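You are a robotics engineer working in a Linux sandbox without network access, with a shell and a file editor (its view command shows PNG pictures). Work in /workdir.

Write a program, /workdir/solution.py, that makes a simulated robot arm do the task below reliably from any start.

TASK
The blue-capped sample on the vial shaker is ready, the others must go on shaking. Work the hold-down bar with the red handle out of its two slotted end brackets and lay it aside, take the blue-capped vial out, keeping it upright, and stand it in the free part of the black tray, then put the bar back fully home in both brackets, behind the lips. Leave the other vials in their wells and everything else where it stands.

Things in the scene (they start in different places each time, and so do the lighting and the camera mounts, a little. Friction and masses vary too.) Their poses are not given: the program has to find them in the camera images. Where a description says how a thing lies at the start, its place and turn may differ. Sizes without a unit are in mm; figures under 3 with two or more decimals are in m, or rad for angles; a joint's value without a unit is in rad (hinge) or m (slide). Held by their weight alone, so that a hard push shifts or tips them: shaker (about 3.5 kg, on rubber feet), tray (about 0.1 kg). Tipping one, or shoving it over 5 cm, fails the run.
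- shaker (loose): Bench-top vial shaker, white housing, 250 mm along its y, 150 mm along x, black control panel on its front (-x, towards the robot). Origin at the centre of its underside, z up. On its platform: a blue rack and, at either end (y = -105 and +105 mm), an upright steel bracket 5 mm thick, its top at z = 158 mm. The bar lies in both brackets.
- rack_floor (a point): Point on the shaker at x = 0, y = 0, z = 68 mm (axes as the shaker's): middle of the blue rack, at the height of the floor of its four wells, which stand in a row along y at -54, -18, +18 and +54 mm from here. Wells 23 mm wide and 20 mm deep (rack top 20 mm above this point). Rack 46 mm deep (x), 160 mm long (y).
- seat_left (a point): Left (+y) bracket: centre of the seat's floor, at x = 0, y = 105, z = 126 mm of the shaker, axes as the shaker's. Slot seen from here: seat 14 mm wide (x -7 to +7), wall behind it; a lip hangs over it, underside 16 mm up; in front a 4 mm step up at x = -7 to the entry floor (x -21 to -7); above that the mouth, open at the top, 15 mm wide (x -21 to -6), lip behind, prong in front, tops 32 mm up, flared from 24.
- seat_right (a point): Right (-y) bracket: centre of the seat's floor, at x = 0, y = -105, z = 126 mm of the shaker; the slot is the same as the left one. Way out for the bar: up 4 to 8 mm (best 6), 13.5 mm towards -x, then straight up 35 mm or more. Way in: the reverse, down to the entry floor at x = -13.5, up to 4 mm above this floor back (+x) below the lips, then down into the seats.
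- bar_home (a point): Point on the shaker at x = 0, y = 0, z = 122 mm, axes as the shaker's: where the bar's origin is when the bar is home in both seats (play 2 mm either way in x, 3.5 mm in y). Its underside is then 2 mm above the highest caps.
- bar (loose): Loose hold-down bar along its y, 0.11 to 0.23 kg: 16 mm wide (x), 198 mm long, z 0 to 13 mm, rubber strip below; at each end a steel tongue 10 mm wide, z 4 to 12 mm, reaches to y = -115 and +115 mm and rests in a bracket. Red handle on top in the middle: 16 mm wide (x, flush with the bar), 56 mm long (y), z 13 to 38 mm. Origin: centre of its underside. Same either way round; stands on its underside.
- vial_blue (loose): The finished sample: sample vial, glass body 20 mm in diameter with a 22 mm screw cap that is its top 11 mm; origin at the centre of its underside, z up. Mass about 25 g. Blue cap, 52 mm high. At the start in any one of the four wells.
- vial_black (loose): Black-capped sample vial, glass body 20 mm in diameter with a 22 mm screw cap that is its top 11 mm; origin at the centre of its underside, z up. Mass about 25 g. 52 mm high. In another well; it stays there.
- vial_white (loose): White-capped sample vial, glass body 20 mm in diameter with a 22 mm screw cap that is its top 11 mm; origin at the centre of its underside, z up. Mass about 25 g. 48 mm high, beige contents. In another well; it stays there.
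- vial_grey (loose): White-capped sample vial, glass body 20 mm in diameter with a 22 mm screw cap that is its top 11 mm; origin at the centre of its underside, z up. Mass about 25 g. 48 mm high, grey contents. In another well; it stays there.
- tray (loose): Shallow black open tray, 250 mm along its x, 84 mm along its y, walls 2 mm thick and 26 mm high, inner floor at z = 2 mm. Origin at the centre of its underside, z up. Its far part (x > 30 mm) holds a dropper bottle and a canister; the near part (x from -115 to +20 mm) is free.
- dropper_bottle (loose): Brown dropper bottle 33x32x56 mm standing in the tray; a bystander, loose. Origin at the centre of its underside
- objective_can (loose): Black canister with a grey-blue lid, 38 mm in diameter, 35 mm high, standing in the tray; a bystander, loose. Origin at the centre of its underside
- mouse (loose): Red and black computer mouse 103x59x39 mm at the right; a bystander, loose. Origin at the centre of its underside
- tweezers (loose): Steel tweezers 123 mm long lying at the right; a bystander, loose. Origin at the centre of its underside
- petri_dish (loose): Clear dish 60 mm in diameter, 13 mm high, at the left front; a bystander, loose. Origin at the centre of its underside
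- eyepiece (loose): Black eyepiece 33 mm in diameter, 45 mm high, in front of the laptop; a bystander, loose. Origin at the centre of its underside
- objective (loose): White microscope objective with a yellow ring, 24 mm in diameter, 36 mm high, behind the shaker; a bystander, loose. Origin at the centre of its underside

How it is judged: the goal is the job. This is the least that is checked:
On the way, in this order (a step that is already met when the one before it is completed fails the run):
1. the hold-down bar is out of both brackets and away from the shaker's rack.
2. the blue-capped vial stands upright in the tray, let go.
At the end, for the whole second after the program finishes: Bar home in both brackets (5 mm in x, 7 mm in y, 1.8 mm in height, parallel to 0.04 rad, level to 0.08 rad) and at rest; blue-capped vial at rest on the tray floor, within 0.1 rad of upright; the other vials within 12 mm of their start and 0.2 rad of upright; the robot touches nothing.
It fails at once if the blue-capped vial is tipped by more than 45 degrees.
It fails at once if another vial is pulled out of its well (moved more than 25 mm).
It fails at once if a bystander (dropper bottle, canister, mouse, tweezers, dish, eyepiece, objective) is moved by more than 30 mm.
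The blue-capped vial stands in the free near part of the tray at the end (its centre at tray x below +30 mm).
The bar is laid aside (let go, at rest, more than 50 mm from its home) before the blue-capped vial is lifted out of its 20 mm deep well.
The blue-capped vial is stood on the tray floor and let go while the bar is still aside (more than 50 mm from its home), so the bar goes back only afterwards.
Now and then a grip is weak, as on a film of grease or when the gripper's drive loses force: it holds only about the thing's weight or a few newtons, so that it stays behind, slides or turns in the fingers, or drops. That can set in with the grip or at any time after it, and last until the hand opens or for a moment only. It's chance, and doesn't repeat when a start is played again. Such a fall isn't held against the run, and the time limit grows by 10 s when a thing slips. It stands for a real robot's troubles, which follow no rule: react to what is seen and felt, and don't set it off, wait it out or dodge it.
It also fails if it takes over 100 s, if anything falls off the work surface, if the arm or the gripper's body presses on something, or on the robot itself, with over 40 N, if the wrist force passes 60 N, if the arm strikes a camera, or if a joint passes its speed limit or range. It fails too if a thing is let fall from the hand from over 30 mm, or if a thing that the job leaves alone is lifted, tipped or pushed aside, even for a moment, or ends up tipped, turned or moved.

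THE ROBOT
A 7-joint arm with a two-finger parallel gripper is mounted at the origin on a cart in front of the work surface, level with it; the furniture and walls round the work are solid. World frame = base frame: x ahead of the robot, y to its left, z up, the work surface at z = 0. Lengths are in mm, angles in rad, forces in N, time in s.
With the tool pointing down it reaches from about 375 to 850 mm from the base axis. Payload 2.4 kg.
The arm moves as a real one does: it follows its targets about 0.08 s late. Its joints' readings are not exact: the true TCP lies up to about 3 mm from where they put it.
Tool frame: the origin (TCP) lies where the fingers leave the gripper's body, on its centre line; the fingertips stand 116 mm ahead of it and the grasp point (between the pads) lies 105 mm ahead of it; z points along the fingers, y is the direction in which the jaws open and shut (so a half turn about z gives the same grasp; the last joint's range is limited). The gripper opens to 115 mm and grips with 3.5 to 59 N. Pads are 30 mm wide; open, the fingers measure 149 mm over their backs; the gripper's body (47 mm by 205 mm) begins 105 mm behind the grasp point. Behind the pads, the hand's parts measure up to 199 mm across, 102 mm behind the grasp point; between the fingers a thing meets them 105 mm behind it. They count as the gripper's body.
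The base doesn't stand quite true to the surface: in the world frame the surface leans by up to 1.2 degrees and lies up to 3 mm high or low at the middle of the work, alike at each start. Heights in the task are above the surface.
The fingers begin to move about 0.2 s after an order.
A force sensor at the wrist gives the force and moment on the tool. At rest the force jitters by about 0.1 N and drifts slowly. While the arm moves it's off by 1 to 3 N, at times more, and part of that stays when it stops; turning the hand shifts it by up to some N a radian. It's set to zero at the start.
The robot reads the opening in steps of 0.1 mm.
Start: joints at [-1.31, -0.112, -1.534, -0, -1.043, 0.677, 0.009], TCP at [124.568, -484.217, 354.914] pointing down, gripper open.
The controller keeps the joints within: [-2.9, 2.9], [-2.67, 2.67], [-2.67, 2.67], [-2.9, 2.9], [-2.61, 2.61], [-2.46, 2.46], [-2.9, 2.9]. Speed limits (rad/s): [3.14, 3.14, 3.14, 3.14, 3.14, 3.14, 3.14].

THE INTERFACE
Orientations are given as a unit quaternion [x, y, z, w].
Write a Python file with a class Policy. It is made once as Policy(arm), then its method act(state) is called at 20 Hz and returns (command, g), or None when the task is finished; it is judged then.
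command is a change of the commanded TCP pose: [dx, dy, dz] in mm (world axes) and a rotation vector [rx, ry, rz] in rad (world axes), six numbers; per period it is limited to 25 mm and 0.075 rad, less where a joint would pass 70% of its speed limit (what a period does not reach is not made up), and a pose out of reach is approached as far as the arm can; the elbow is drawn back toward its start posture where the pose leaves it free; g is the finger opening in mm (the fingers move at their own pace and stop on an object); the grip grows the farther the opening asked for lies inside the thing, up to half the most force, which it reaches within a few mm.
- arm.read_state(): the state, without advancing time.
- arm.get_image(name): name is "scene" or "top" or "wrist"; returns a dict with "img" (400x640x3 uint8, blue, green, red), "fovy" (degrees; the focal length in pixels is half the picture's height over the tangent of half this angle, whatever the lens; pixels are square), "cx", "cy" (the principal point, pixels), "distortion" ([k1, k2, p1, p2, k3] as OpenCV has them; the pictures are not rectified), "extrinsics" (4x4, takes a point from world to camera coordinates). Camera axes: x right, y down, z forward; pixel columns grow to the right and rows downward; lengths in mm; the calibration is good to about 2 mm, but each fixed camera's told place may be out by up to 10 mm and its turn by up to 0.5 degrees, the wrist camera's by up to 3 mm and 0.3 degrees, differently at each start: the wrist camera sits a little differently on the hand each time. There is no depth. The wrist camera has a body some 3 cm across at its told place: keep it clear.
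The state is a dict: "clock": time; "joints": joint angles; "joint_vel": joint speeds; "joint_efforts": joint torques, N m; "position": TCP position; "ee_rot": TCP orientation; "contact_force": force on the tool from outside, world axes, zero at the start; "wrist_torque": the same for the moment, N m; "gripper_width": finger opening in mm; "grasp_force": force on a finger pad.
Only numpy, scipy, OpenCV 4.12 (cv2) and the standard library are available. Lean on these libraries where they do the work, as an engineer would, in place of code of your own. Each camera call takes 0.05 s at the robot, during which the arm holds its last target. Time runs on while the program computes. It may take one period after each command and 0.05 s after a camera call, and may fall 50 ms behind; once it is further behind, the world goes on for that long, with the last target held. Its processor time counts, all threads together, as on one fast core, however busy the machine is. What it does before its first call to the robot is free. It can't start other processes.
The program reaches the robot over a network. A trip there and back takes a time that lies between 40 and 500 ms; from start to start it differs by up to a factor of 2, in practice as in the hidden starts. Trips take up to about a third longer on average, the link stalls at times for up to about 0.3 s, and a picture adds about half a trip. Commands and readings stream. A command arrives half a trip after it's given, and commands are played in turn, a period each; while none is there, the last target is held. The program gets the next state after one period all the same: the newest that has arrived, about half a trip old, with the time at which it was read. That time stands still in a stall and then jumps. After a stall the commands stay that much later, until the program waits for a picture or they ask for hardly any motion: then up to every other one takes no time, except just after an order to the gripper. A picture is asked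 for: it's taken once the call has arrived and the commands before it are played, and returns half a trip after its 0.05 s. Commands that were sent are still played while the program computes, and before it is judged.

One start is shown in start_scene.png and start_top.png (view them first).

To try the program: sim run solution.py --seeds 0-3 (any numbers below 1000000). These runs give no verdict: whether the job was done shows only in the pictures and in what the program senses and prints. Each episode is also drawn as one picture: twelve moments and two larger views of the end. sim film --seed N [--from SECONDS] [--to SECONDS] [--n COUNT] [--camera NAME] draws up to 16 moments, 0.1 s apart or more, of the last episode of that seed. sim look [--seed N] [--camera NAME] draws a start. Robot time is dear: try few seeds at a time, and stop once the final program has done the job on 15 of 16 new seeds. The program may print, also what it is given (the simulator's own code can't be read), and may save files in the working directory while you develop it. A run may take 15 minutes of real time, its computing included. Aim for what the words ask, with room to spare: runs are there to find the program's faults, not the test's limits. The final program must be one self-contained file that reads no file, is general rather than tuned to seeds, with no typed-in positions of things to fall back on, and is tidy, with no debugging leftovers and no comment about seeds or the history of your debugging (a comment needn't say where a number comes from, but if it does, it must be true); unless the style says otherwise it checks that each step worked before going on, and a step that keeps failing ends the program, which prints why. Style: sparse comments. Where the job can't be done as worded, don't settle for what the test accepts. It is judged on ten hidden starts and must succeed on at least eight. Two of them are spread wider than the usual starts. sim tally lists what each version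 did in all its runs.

View /workdir/start_scene.png

View /workdir/start_top.png

```bash
cd /workdir; ls -la; sim --help; sim run --help; sim look --help; sim film --help; nproc; python3 -V
```

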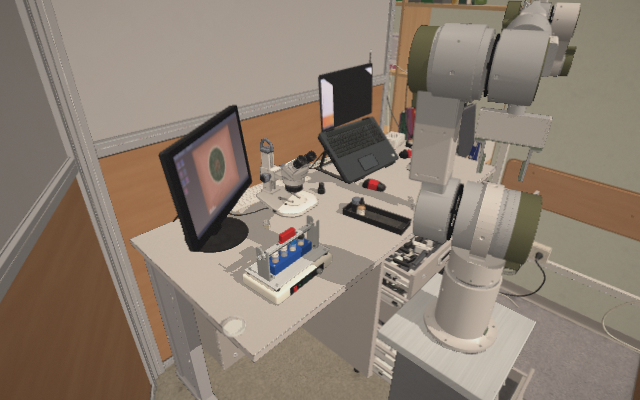

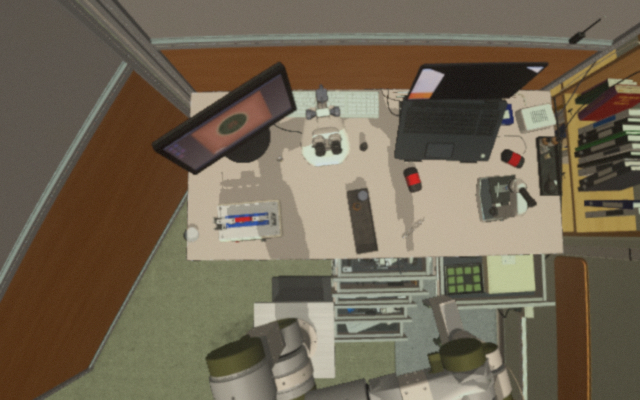

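```text
total 724
drwxr-xr-x  3 agent agent   4096 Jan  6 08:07 .
drwxr-xr-x 23 root  root    4096 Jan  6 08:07 ..
drwxr-xr-x  2 agent agent   4096 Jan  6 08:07 pics
-rw-r--r--  1 agent agent 339334 Jan  1  1970 start_scene.png
-rw-r--r--  1 agent agent 388074 Jan  1  1970 start_top.png
usage: sim [-h] {run,look,film,tally} ...

positional arguments:
  {run,look,film,tally}

options:
  -h, --help            show this help message and exit
usage: sim run [-h] [--seeds SEEDS] [--film] program

positional arguments:
  program

options:
  -h, --help     show this help message and exit
  --seeds SEEDS
  --film
usage: sim look [-h] [--seed SEED] [--camera CAMERA]

options:
  -h, --help       show this help message and exit
  --seed SEED
  --camera CAMERA
usage: sim film [-h] [--seed SEED] [--from START] [--to STOP] [--n N]
                [--camera CAMERA]

options:
  -h, --help       show this help message and exit
  --seed SEED
  --from START
  --to STOP
  --n N
  --camera CAMERA
4
Python 3.13.15
```

```bash
cd /workdir; for s in 1 2 3 4 5 6; do sim look --seed $s --camera top; done; sim look --seed 1 --camera wrist; ls pics; sim tally
cat > probe.py <<'E'
import numpy as np, cv2, pickle
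class Policy:
    def __init__(s, arm):
        s.arm=arm
        print(arm.read_state())
        for n in ("scene","top","wrist"):
            im=arm.get_image(n)
            print(n,{k:v for k,v in im.items() if k!='img'}, np.linalg.inv(im['extrinsics']))
    def act(s,st):
        return None
E
sim run probe.py --seeds 0
```

```text
picture: /workdir/pics/look_1.png
picture: /workdir/pics/look_2.png
picture: /workdir/pics/look_3.png
picture: /workdir/pics/look_4.png
picture: /workdir/pics/look_5.png
picture: /workdir/pics/look_6.png
picture: /workdir/pics/look_7.png
look_1.png
look_2.png
look_3.png
look_4.png
look_5.png
look_6.png
look_7.png
no runs yet
seed 0: ran (1.94 s)
  peaks (forces smoothed over 0.04 s; joint_speed as a share of its limit): {'wrist_N': 0.15, 'joint_speed': 0.0}
  printed:
    {'clock': 0.0, 'joints': array([-1.31016304e+00, -1.06432353e-01, -1.53370892e+00,  1.45215357e-03,
           -1.04570899e+00,  6.76841413e-01,  8.83042686e-03]), 'joint_vel': array([-0.00258173,  0.00014007,  0.0005214 , -0.00130468,  0.00089549,
           -0.00035987,  0.00042433]), 'joint_efforts': array([-3.78436502e-01, -3.36476773e+01,  4.84425096e+01, -1.77037876e+00,
            2.87631733e+00,  5.53715247e-02,  4.74979351e-03]), 'position': array([ 124.88692928, -483.28088088,  351.8694547 ]), 'ee_rot': array([ 0.61262943,  0.79035923,  0.00306527, -0.00284092]), 'contact_force': array([0., 0., 0.]), 'wrist_torque': array([-0.00218841, -0.00141554, -0.00329171]), 'grasp_force': 0.0, 'gripper_width': 115.375}
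    scene {'fovy': 56.74098956230918, 'cx': 323.3062447827161, 'cy': 203.62889301899062, 'distortion': array([-0.02982628,  0.        ,  0.        ,  0.        ,  0.        ]), 'extrinsics': array([[-7.64000449e-01, -6.44257129e-01, -3.51577257e-02,
             3.33866506e+02],
           [-2.97972213e-01,  4.00636094e-01, -8.66431348e-01,
             2.95050190e+02],
           [ 5.72290027e-01, -6.51477913e-01, -4.98056878e-01,
             9.60999321e+02],
           [ 0.00000000e+00,  0.00000000e+00,  0.00000000e+00,
             1.00000000e+00]])} [[-7.64000449e-01 -2.97972213e-01  5.72290027e-01 -2.06979409e+02]
     [-6.44257129e-01  4.00636094e-01 -6.51477913e-01  7.22957953e+02]
     [-3.51577257e-02 -8.66431348e-01 -4.98056878e-01  7.46011043e+02]
     [ 0.00000000e+00  0.00000000e+00  0.00000000e+00  1.00000000e+00]]
    top {'fovy': 58.96617663178053, 'cx': 321.92010698976054, 'cy': 198.34603939771253, 'distortion': array([-0.07600009,  0.        ,  0.        ,  0.        ,  0.        ]), 'extrinsics': array([[-1.63410564e-04, -9.99957801e-01, -9.18527497e-03,
            -9.54797210e+01],
           [-9.93076849e-01,  1.24123327e-03, -1.17459918e-01,
             5.89031005e+02],
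           [ 1.17466362e-01,  9.10248973e-03, -9.93035145e-01,
             1.34952076e+03],
           [ 0.00000000e+00,  0.00000000e+00,  0.00000000e+00,
             1.00000000e+00]])} [[-1.63410564e-04 -9.93076849e-01  1.17466362e-01  4.26414158e+02]
     [-9.99957801e-01  1.24123327e-03  9.10248973e-03 -1.08490816e+02]
     [-9.18527497e-03 -1.17459918e-01 -9.93035145e-01  1.40843207e+03]
     [ 0.00000000e+00  0.00000000e+00  0.00000000e+00  1.00000000e+00]]
    wrist {'fovy': 61.043087953290375, 'cx': 316.49847763987873, 'cy': 200.6150401992448, 'distortion': array([-0.01583114,  0.        ,  0.        ,  0.        ,  0.        ]), 'extrinsics': array([[-9.68366292e-01, -2.49531079e-01, -9.82862177e-04,
             6.39039503e+00],
           [-2.42357531e-01,  9.39575224e-01,  2.41787563e-01,
             4.51877115e+02],
           [-5.94100386e-02,  2.34377130e-01, -9.70328711e-01,
             5.51943296e+02],
           [ 0.00000000e+00,  0.00000000e+00,  0.00000000e+00,
             1.00000000e+00]])} [[-9.68366292e-01 -2.42357531e-01 -5.94100386e-02  1.48495038e+02]
     [-2.49531079e-01  9.39575224e-01  2.34377130e-01 -5.52340825e+02]
     [-9.82862177e-04  2.41787563e-01 -9.70328711e-01  4.26314441e+02]
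     [ 0.00000000e+00  0.00000000e+00  0.00000000e+00  1.00000000e+00]]
1 run
```

```bash
cd /workdir; python3 -c "
import cv2,numpy as np
ims=[cv2.imread(f'pics/look_{i}.png') for i in range(1,8)]
print([i.shape for i in ims])
cv2.imwrite('m.png',np.vstack([np.hstack(ims[0:2]),np.hstack(ims[2:4]),np.hstack(ims[4:6])]))
"
```

View /workdir/m.png

View /workdir/pics/look_7.png

```text
[(400, 640, 3), (400, 640, 3), (400, 640, 3), (400, 640, 3), (400, 640, 3), (400, 640, 3), (400, 640, 3)]
```

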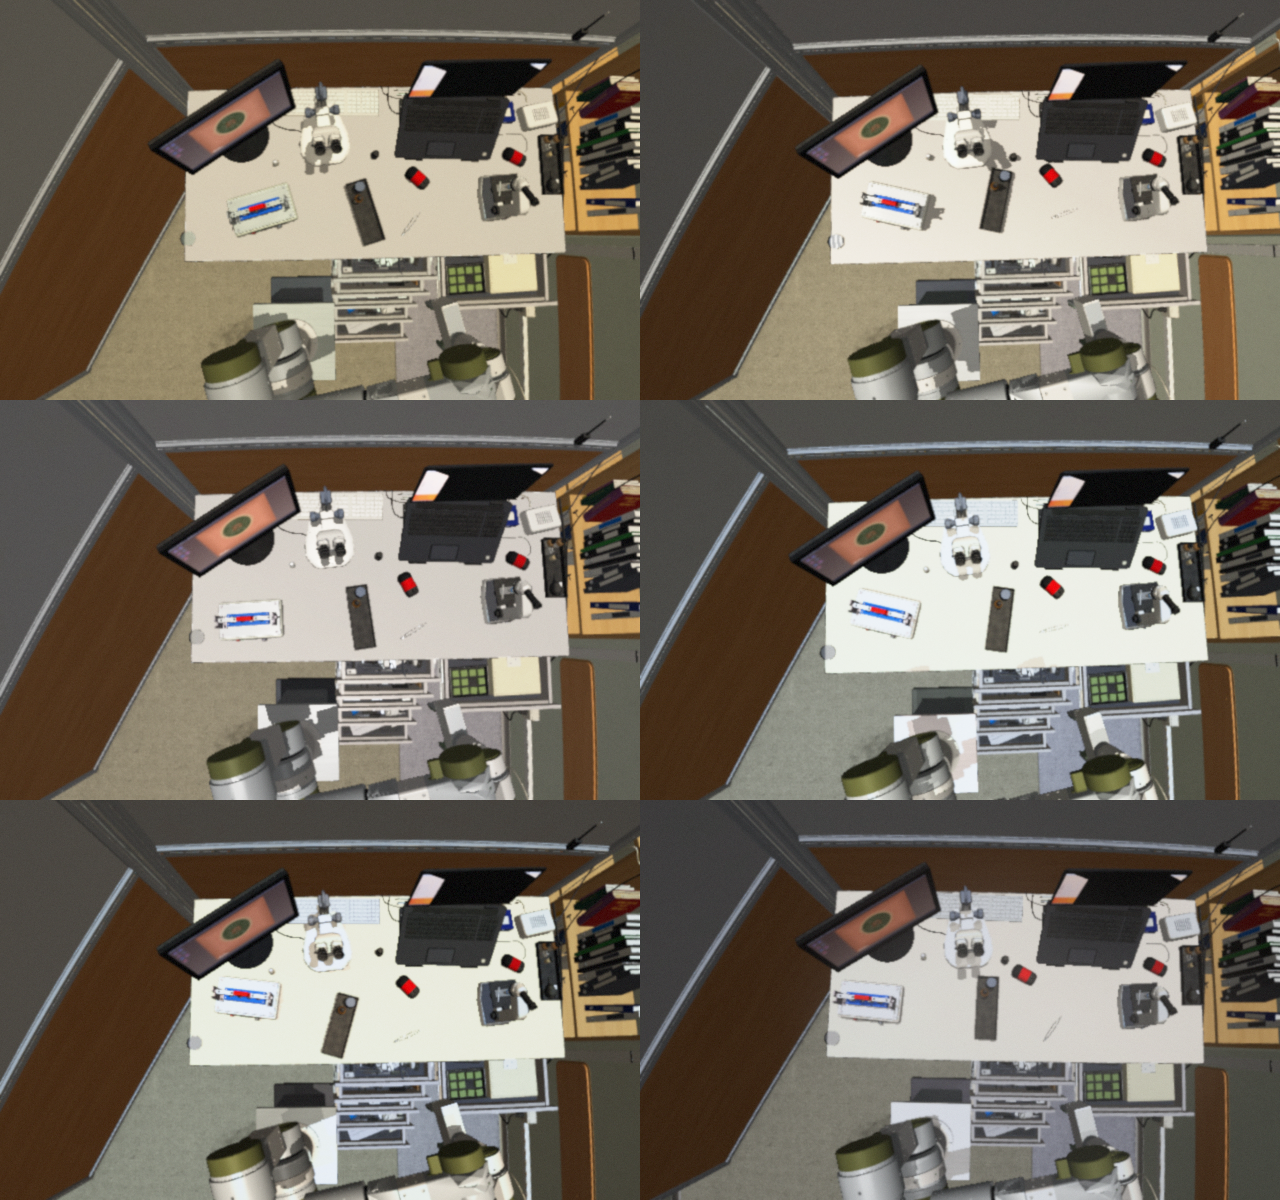

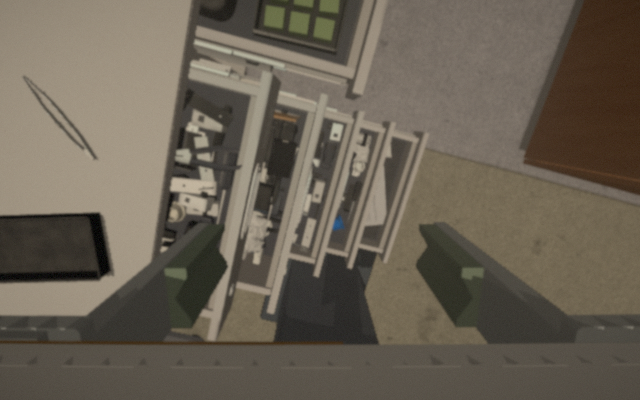

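```bash
cd /workdir; mkdir -p data; cat > probe.py <<'E'
import numpy as np, cv2, pickle, time
from scipy.spatial.transform import Rotation as Rot
def down(yaw,tilt=0):
    c,s=np.cos(yaw),np.sin(yaw)
    return Rot.from_matrix(np.array([[-s,c,0],[c,s,0],[0,0,-1.]]).T)*Rot.from_rotvec([0,tilt,0])
def ortho(im,z,x0,x1,y0,y1,res):
    X,Y=np.meshgrid(np.arange(x0,x1,res),np.arange(y0,y1,res),indexing='ij')
    P=np.stack([X,Y,0*X+z],-1)@im['extrinsics'][:3,:3].T+im['extrinsics'][:3,3]
    f=200/np.tan(np.radians(im['fovy'])/2); u=P[...,:2]/P[...,2:]
    u=u*(1+im['distortion'][0]*(u**2).sum(-1,keepdims=True))*f+[im['cx'],im['cy']]
    return cv2.remap(im['img'],u.astype(np.float32),None,cv2.INTER_LINEAR),X,Y
class Policy:
    def __init__(s, arm):
        s.arm=arm; s.st=arm.read_state(); s.p=s.st['position'].copy(); s.R=Rot.from_quat(s.st['ee_rot']); s.g=115
        s.log=[]; s.ims=[]; s.gen=s.run()
    def move(s,p,R,v=300):
        d=np.array(p)-s.p; w=(R*s.R.inv()).as_rotvec()
        n=int(max(np.linalg.norm(d)/v,np.linalg.norm(w)/1.0,0.2)*1.5*20)+1
        u=np.linspace(0,1,n+1); u=np.diff(3*u*u-2*u**3)
        for k in u:
            s.p=s.p+d*k; s.R=Rot.from_rotvec(w*k)*s.R
            yield np.r_[d*k,w*k]
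    def wait(s,n):
        for i in range(n): yield np.zeros(6)
    def pic(s,n):
        im=s.arm.get_image(n); im['st']=s.arm.read_state(); im['name']=n; im['cmd']=(s.p,s.R.as_quat()); s.ims.append(im); return im
    def run(s):
        im=s.pic('top'); s.pic('scene'); s.pic('wrist')
        o,X,Y=ortho(im,100,350,700,-100,450,2); o=o.astype(int)
        m=(o[...,0]-o[...,2]>50)&(o[...,0]>1.25*o[...,1])
        P=np.c_[X[m],Y[m]]; c=np.median(P,0); P=P[np.linalg.norm(P-c,axis=1)<100]; c=P.mean(0)
        e=np.linalg.svd(P-c,full_matrices=False)[2][1]; e*=np.sign(e[0]); yaw=np.arctan2(e[1],e[0]); print(c,yaw)
        ex=np.r_[e,0]; ey=np.array([-e[1],e[0],0]); C=np.r_[c,0]
        yield from s.move([430,-330,380],down(0))
        yield from s.wait(10); s.pic('wrist')
        yield from s.move([480,-270,300],down(0))
        yield from s.wait(10); s.pic('wrist')
        yield from s.move([480,-50,380],down(0))
        yield from s.wait(10); s.pic('wrist')
        for off,z,dy,t in [((0,0),380,0,0),((0,10),320,0,0),((-70,10),320,0,0),((0,-60),300,0,0),((0,80),300,0,0),((-30,0),320,0.8,0),((-30,0),320,1.57,0)]:
            yield from s.move(C+ex*off[0]+ey*off[1]+[0,0,z],down(yaw+dy,t))
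            yield from s.wait(10); s.pic('wrist')
            print(s.st['joints'].round(2), (s.ims[-1]['st']['position']-s.p).round(2))
        s.pic('scene');s.pic('top')
        for g in (40,20,0):
            s.g=g; yield from s.wait(30); s.pic('wrist')
        pickle.dump((s.log,s.ims),open('data/probe.pkl','wb'))
    def act(s,st):
        s.st=st
        c=next(s.gen,None)
        if c is None: return None
        s.log.append((st,s.p.copy(),s.g))
        return c,s.g
E
sim run probe.py --seeds 0; ls data pics
```

```text
seed 0: ran (23.37 s)
  peaks (forces smoothed over 0.04 s; joint_speed as a share of its limit): {'wrist_N': 3.34, 'joint_speed': 0.39}
  printed:
    [515.90507012  56.74865156] -0.288923566940706
    [ 0.12 -0.06 -1.43 -0.01 -1.03  0.74  1.98] [-0.29 -1.15  2.08]
    [ 0.14 -0.04 -1.53 -0.01 -1.    0.65  2.  ] [ 0.3  -0.82  4.04]
    [ 0.2  -0.22 -1.68 -0.01 -1.08  0.6   2.06] [-0.12 -0.49  3.  ]
    [ 0.01 -0.1  -1.63 -0.01 -1.02  0.6   1.87] [-0.48 -0.71  1.99]
    [ 0.25  0.05 -1.48 -0.01 -0.95  0.66  2.11] [-0.24 -1.12  3.78]
    [ 0.15 -0.13 -1.61 -0.01 -1.04  0.62  1.21] [-0.27 -0.51  3.09]
    [ 0.14 -0.14 -1.62 -0.01 -1.04  0.62  0.43] [-0.54 -1.11  3.02]
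seed 0 drawn, picture: /workdir/pics/film_2_0.png
1 run
data:
probe.pkl

pics:
film_2_0.png
look_1.png
look_2.png
look_3.png
look_4.png
look_5.png
look_6.png
look_7.png
```

```bash
cd /workdir; python3 -c "
import cv2,numpy as np,pickle
log,ims=pickle.load(open('data/probe.pkl','rb'))
I=[i['img'] for i in ims]; print(len(I))
def sheet(l): return np.vstack([np.hstack([I[a],I[b]]) for a,b in zip(l[::2],l[1::2])])
cv2.imwrite('m.png',sheet([3,4,5,6,7,8,9,10]))
cv2.imwrite('m2.png',sheet([11,12,13,14,15,16,17,0]))
"
```

View /workdir/m.png

View /workdir/m2.png

```text
18
```

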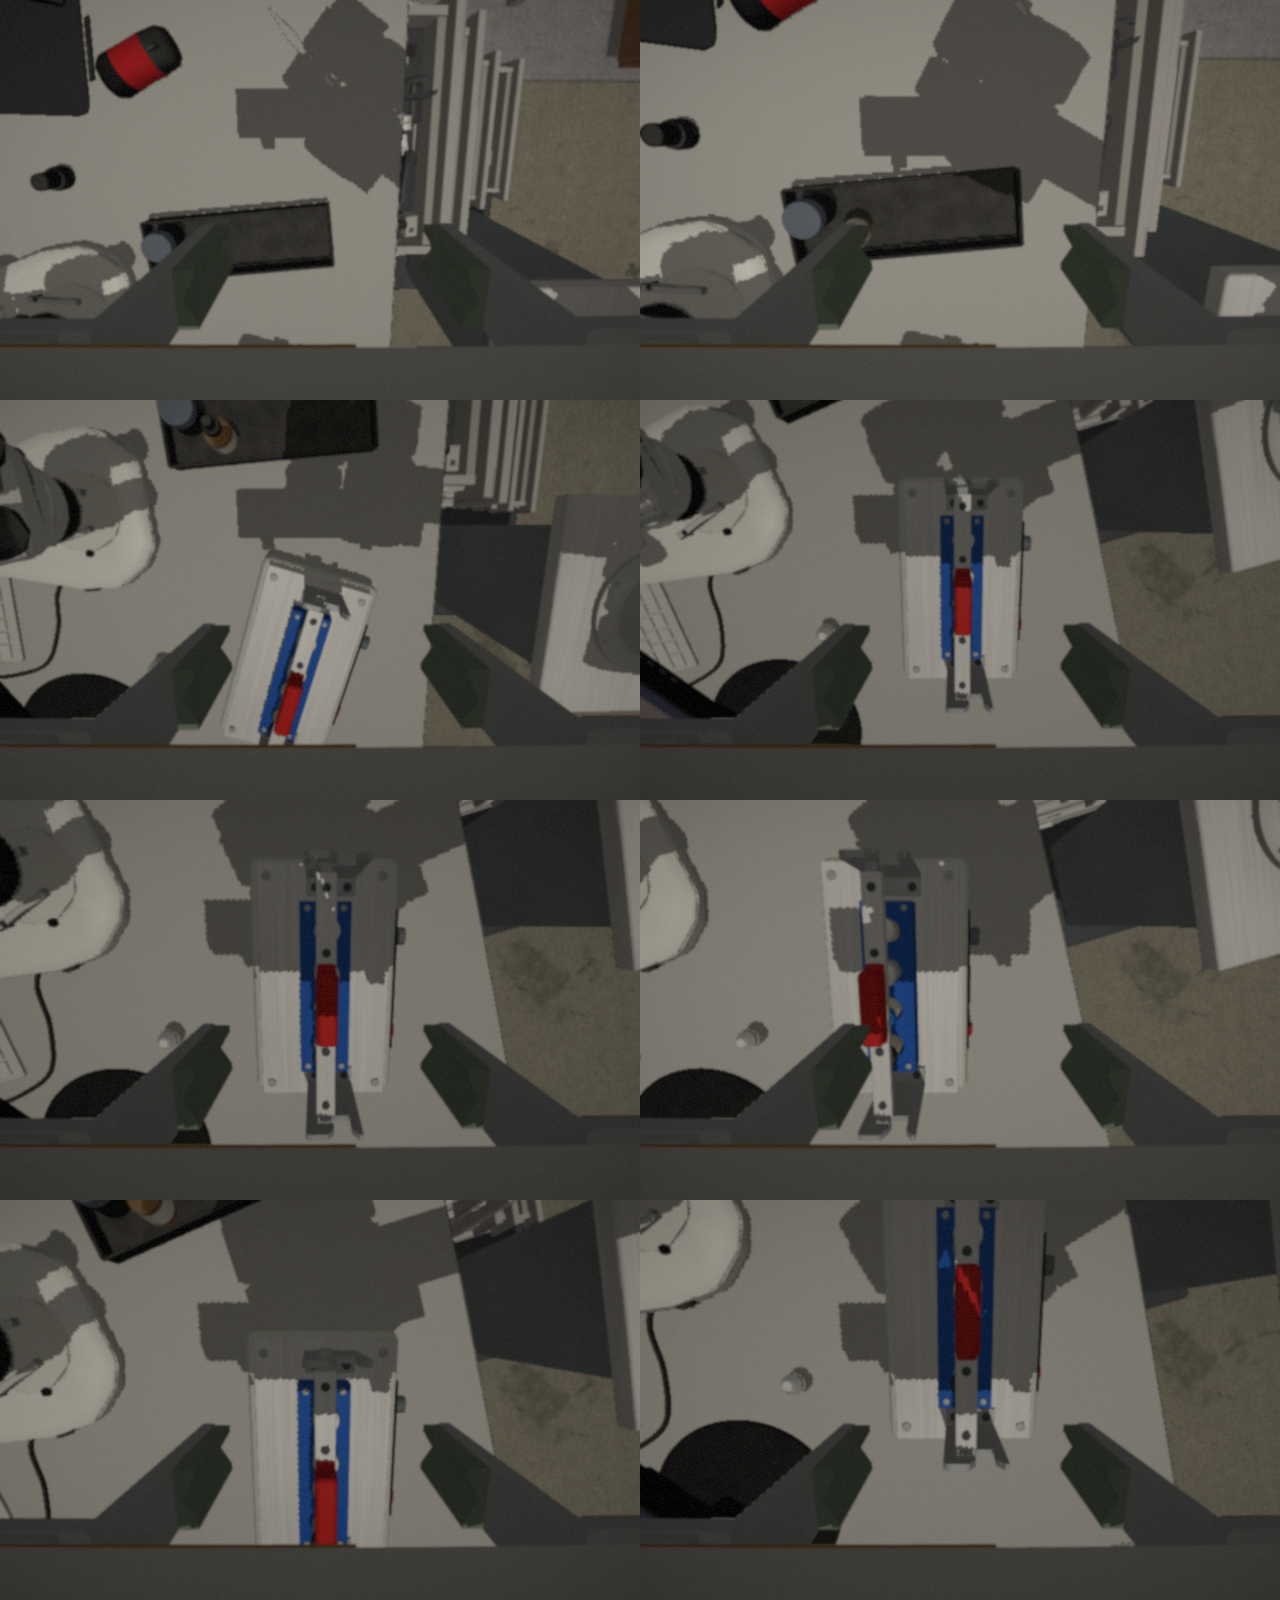

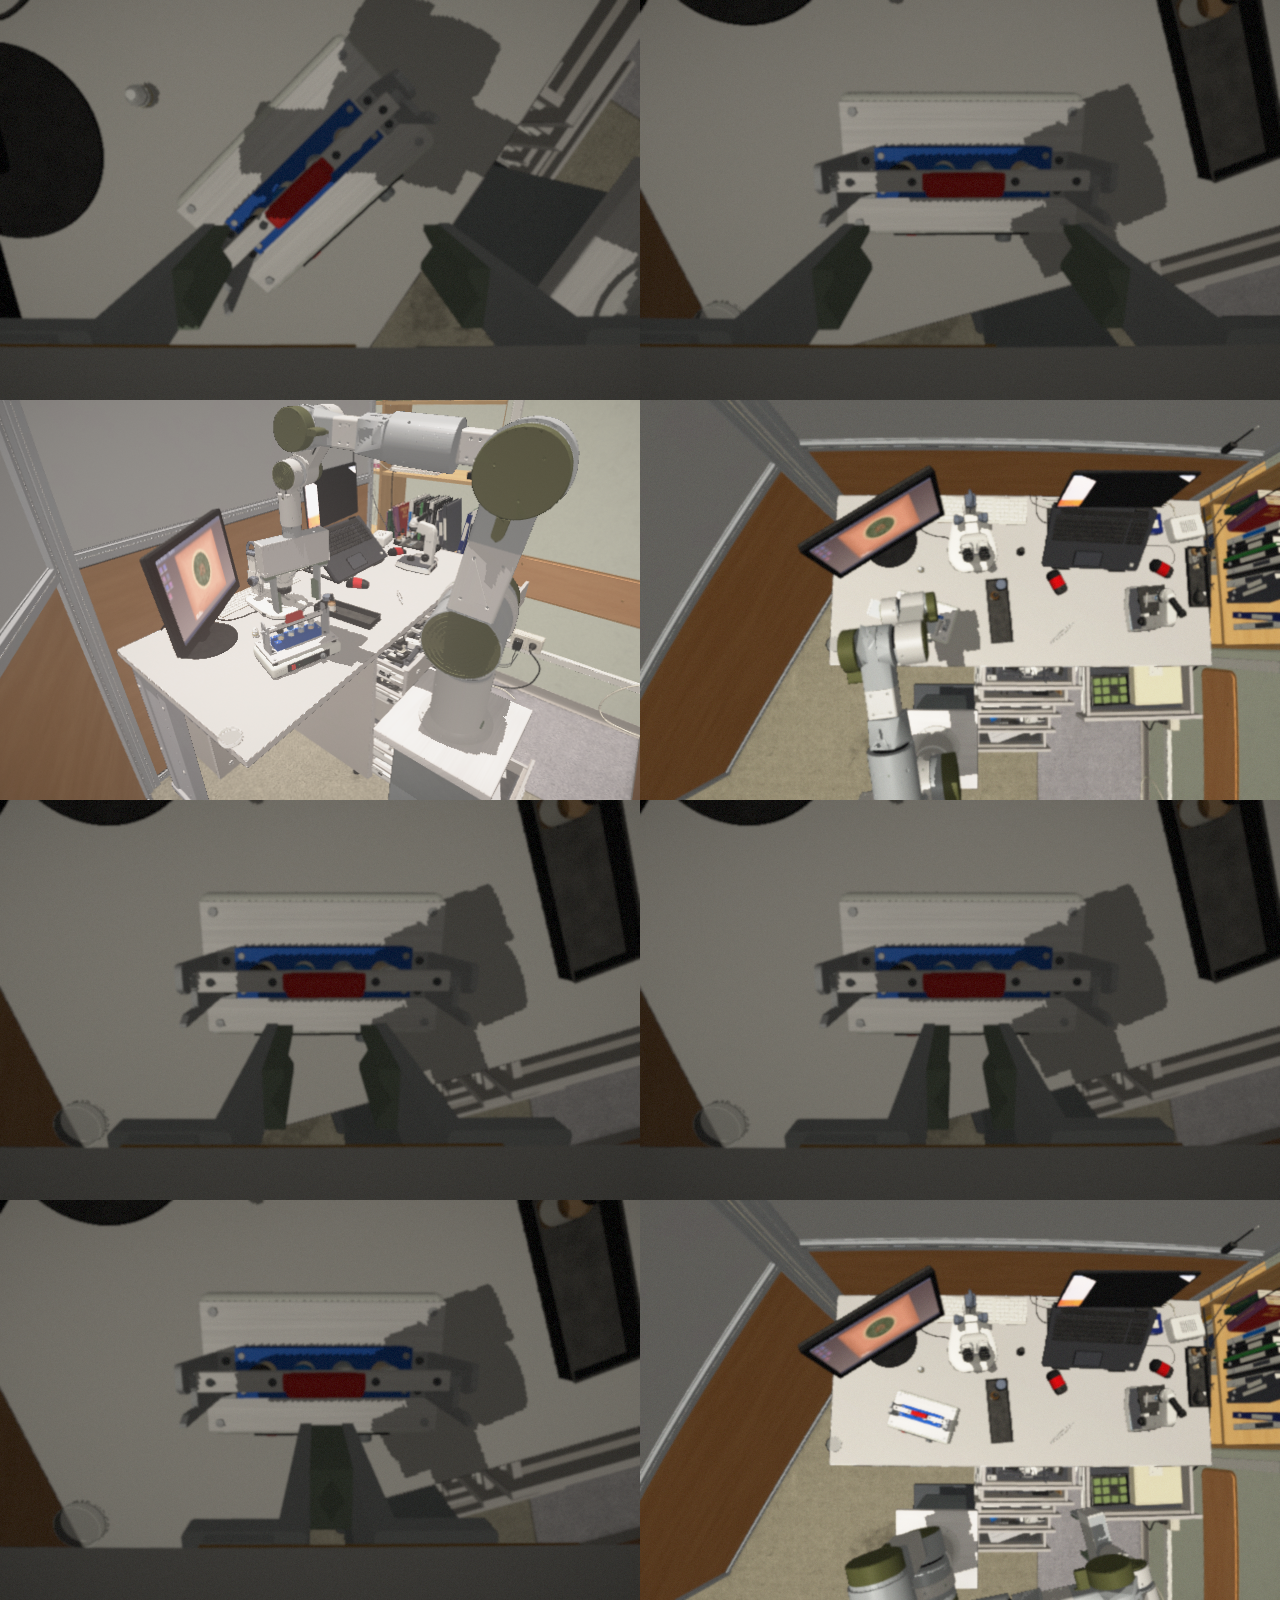

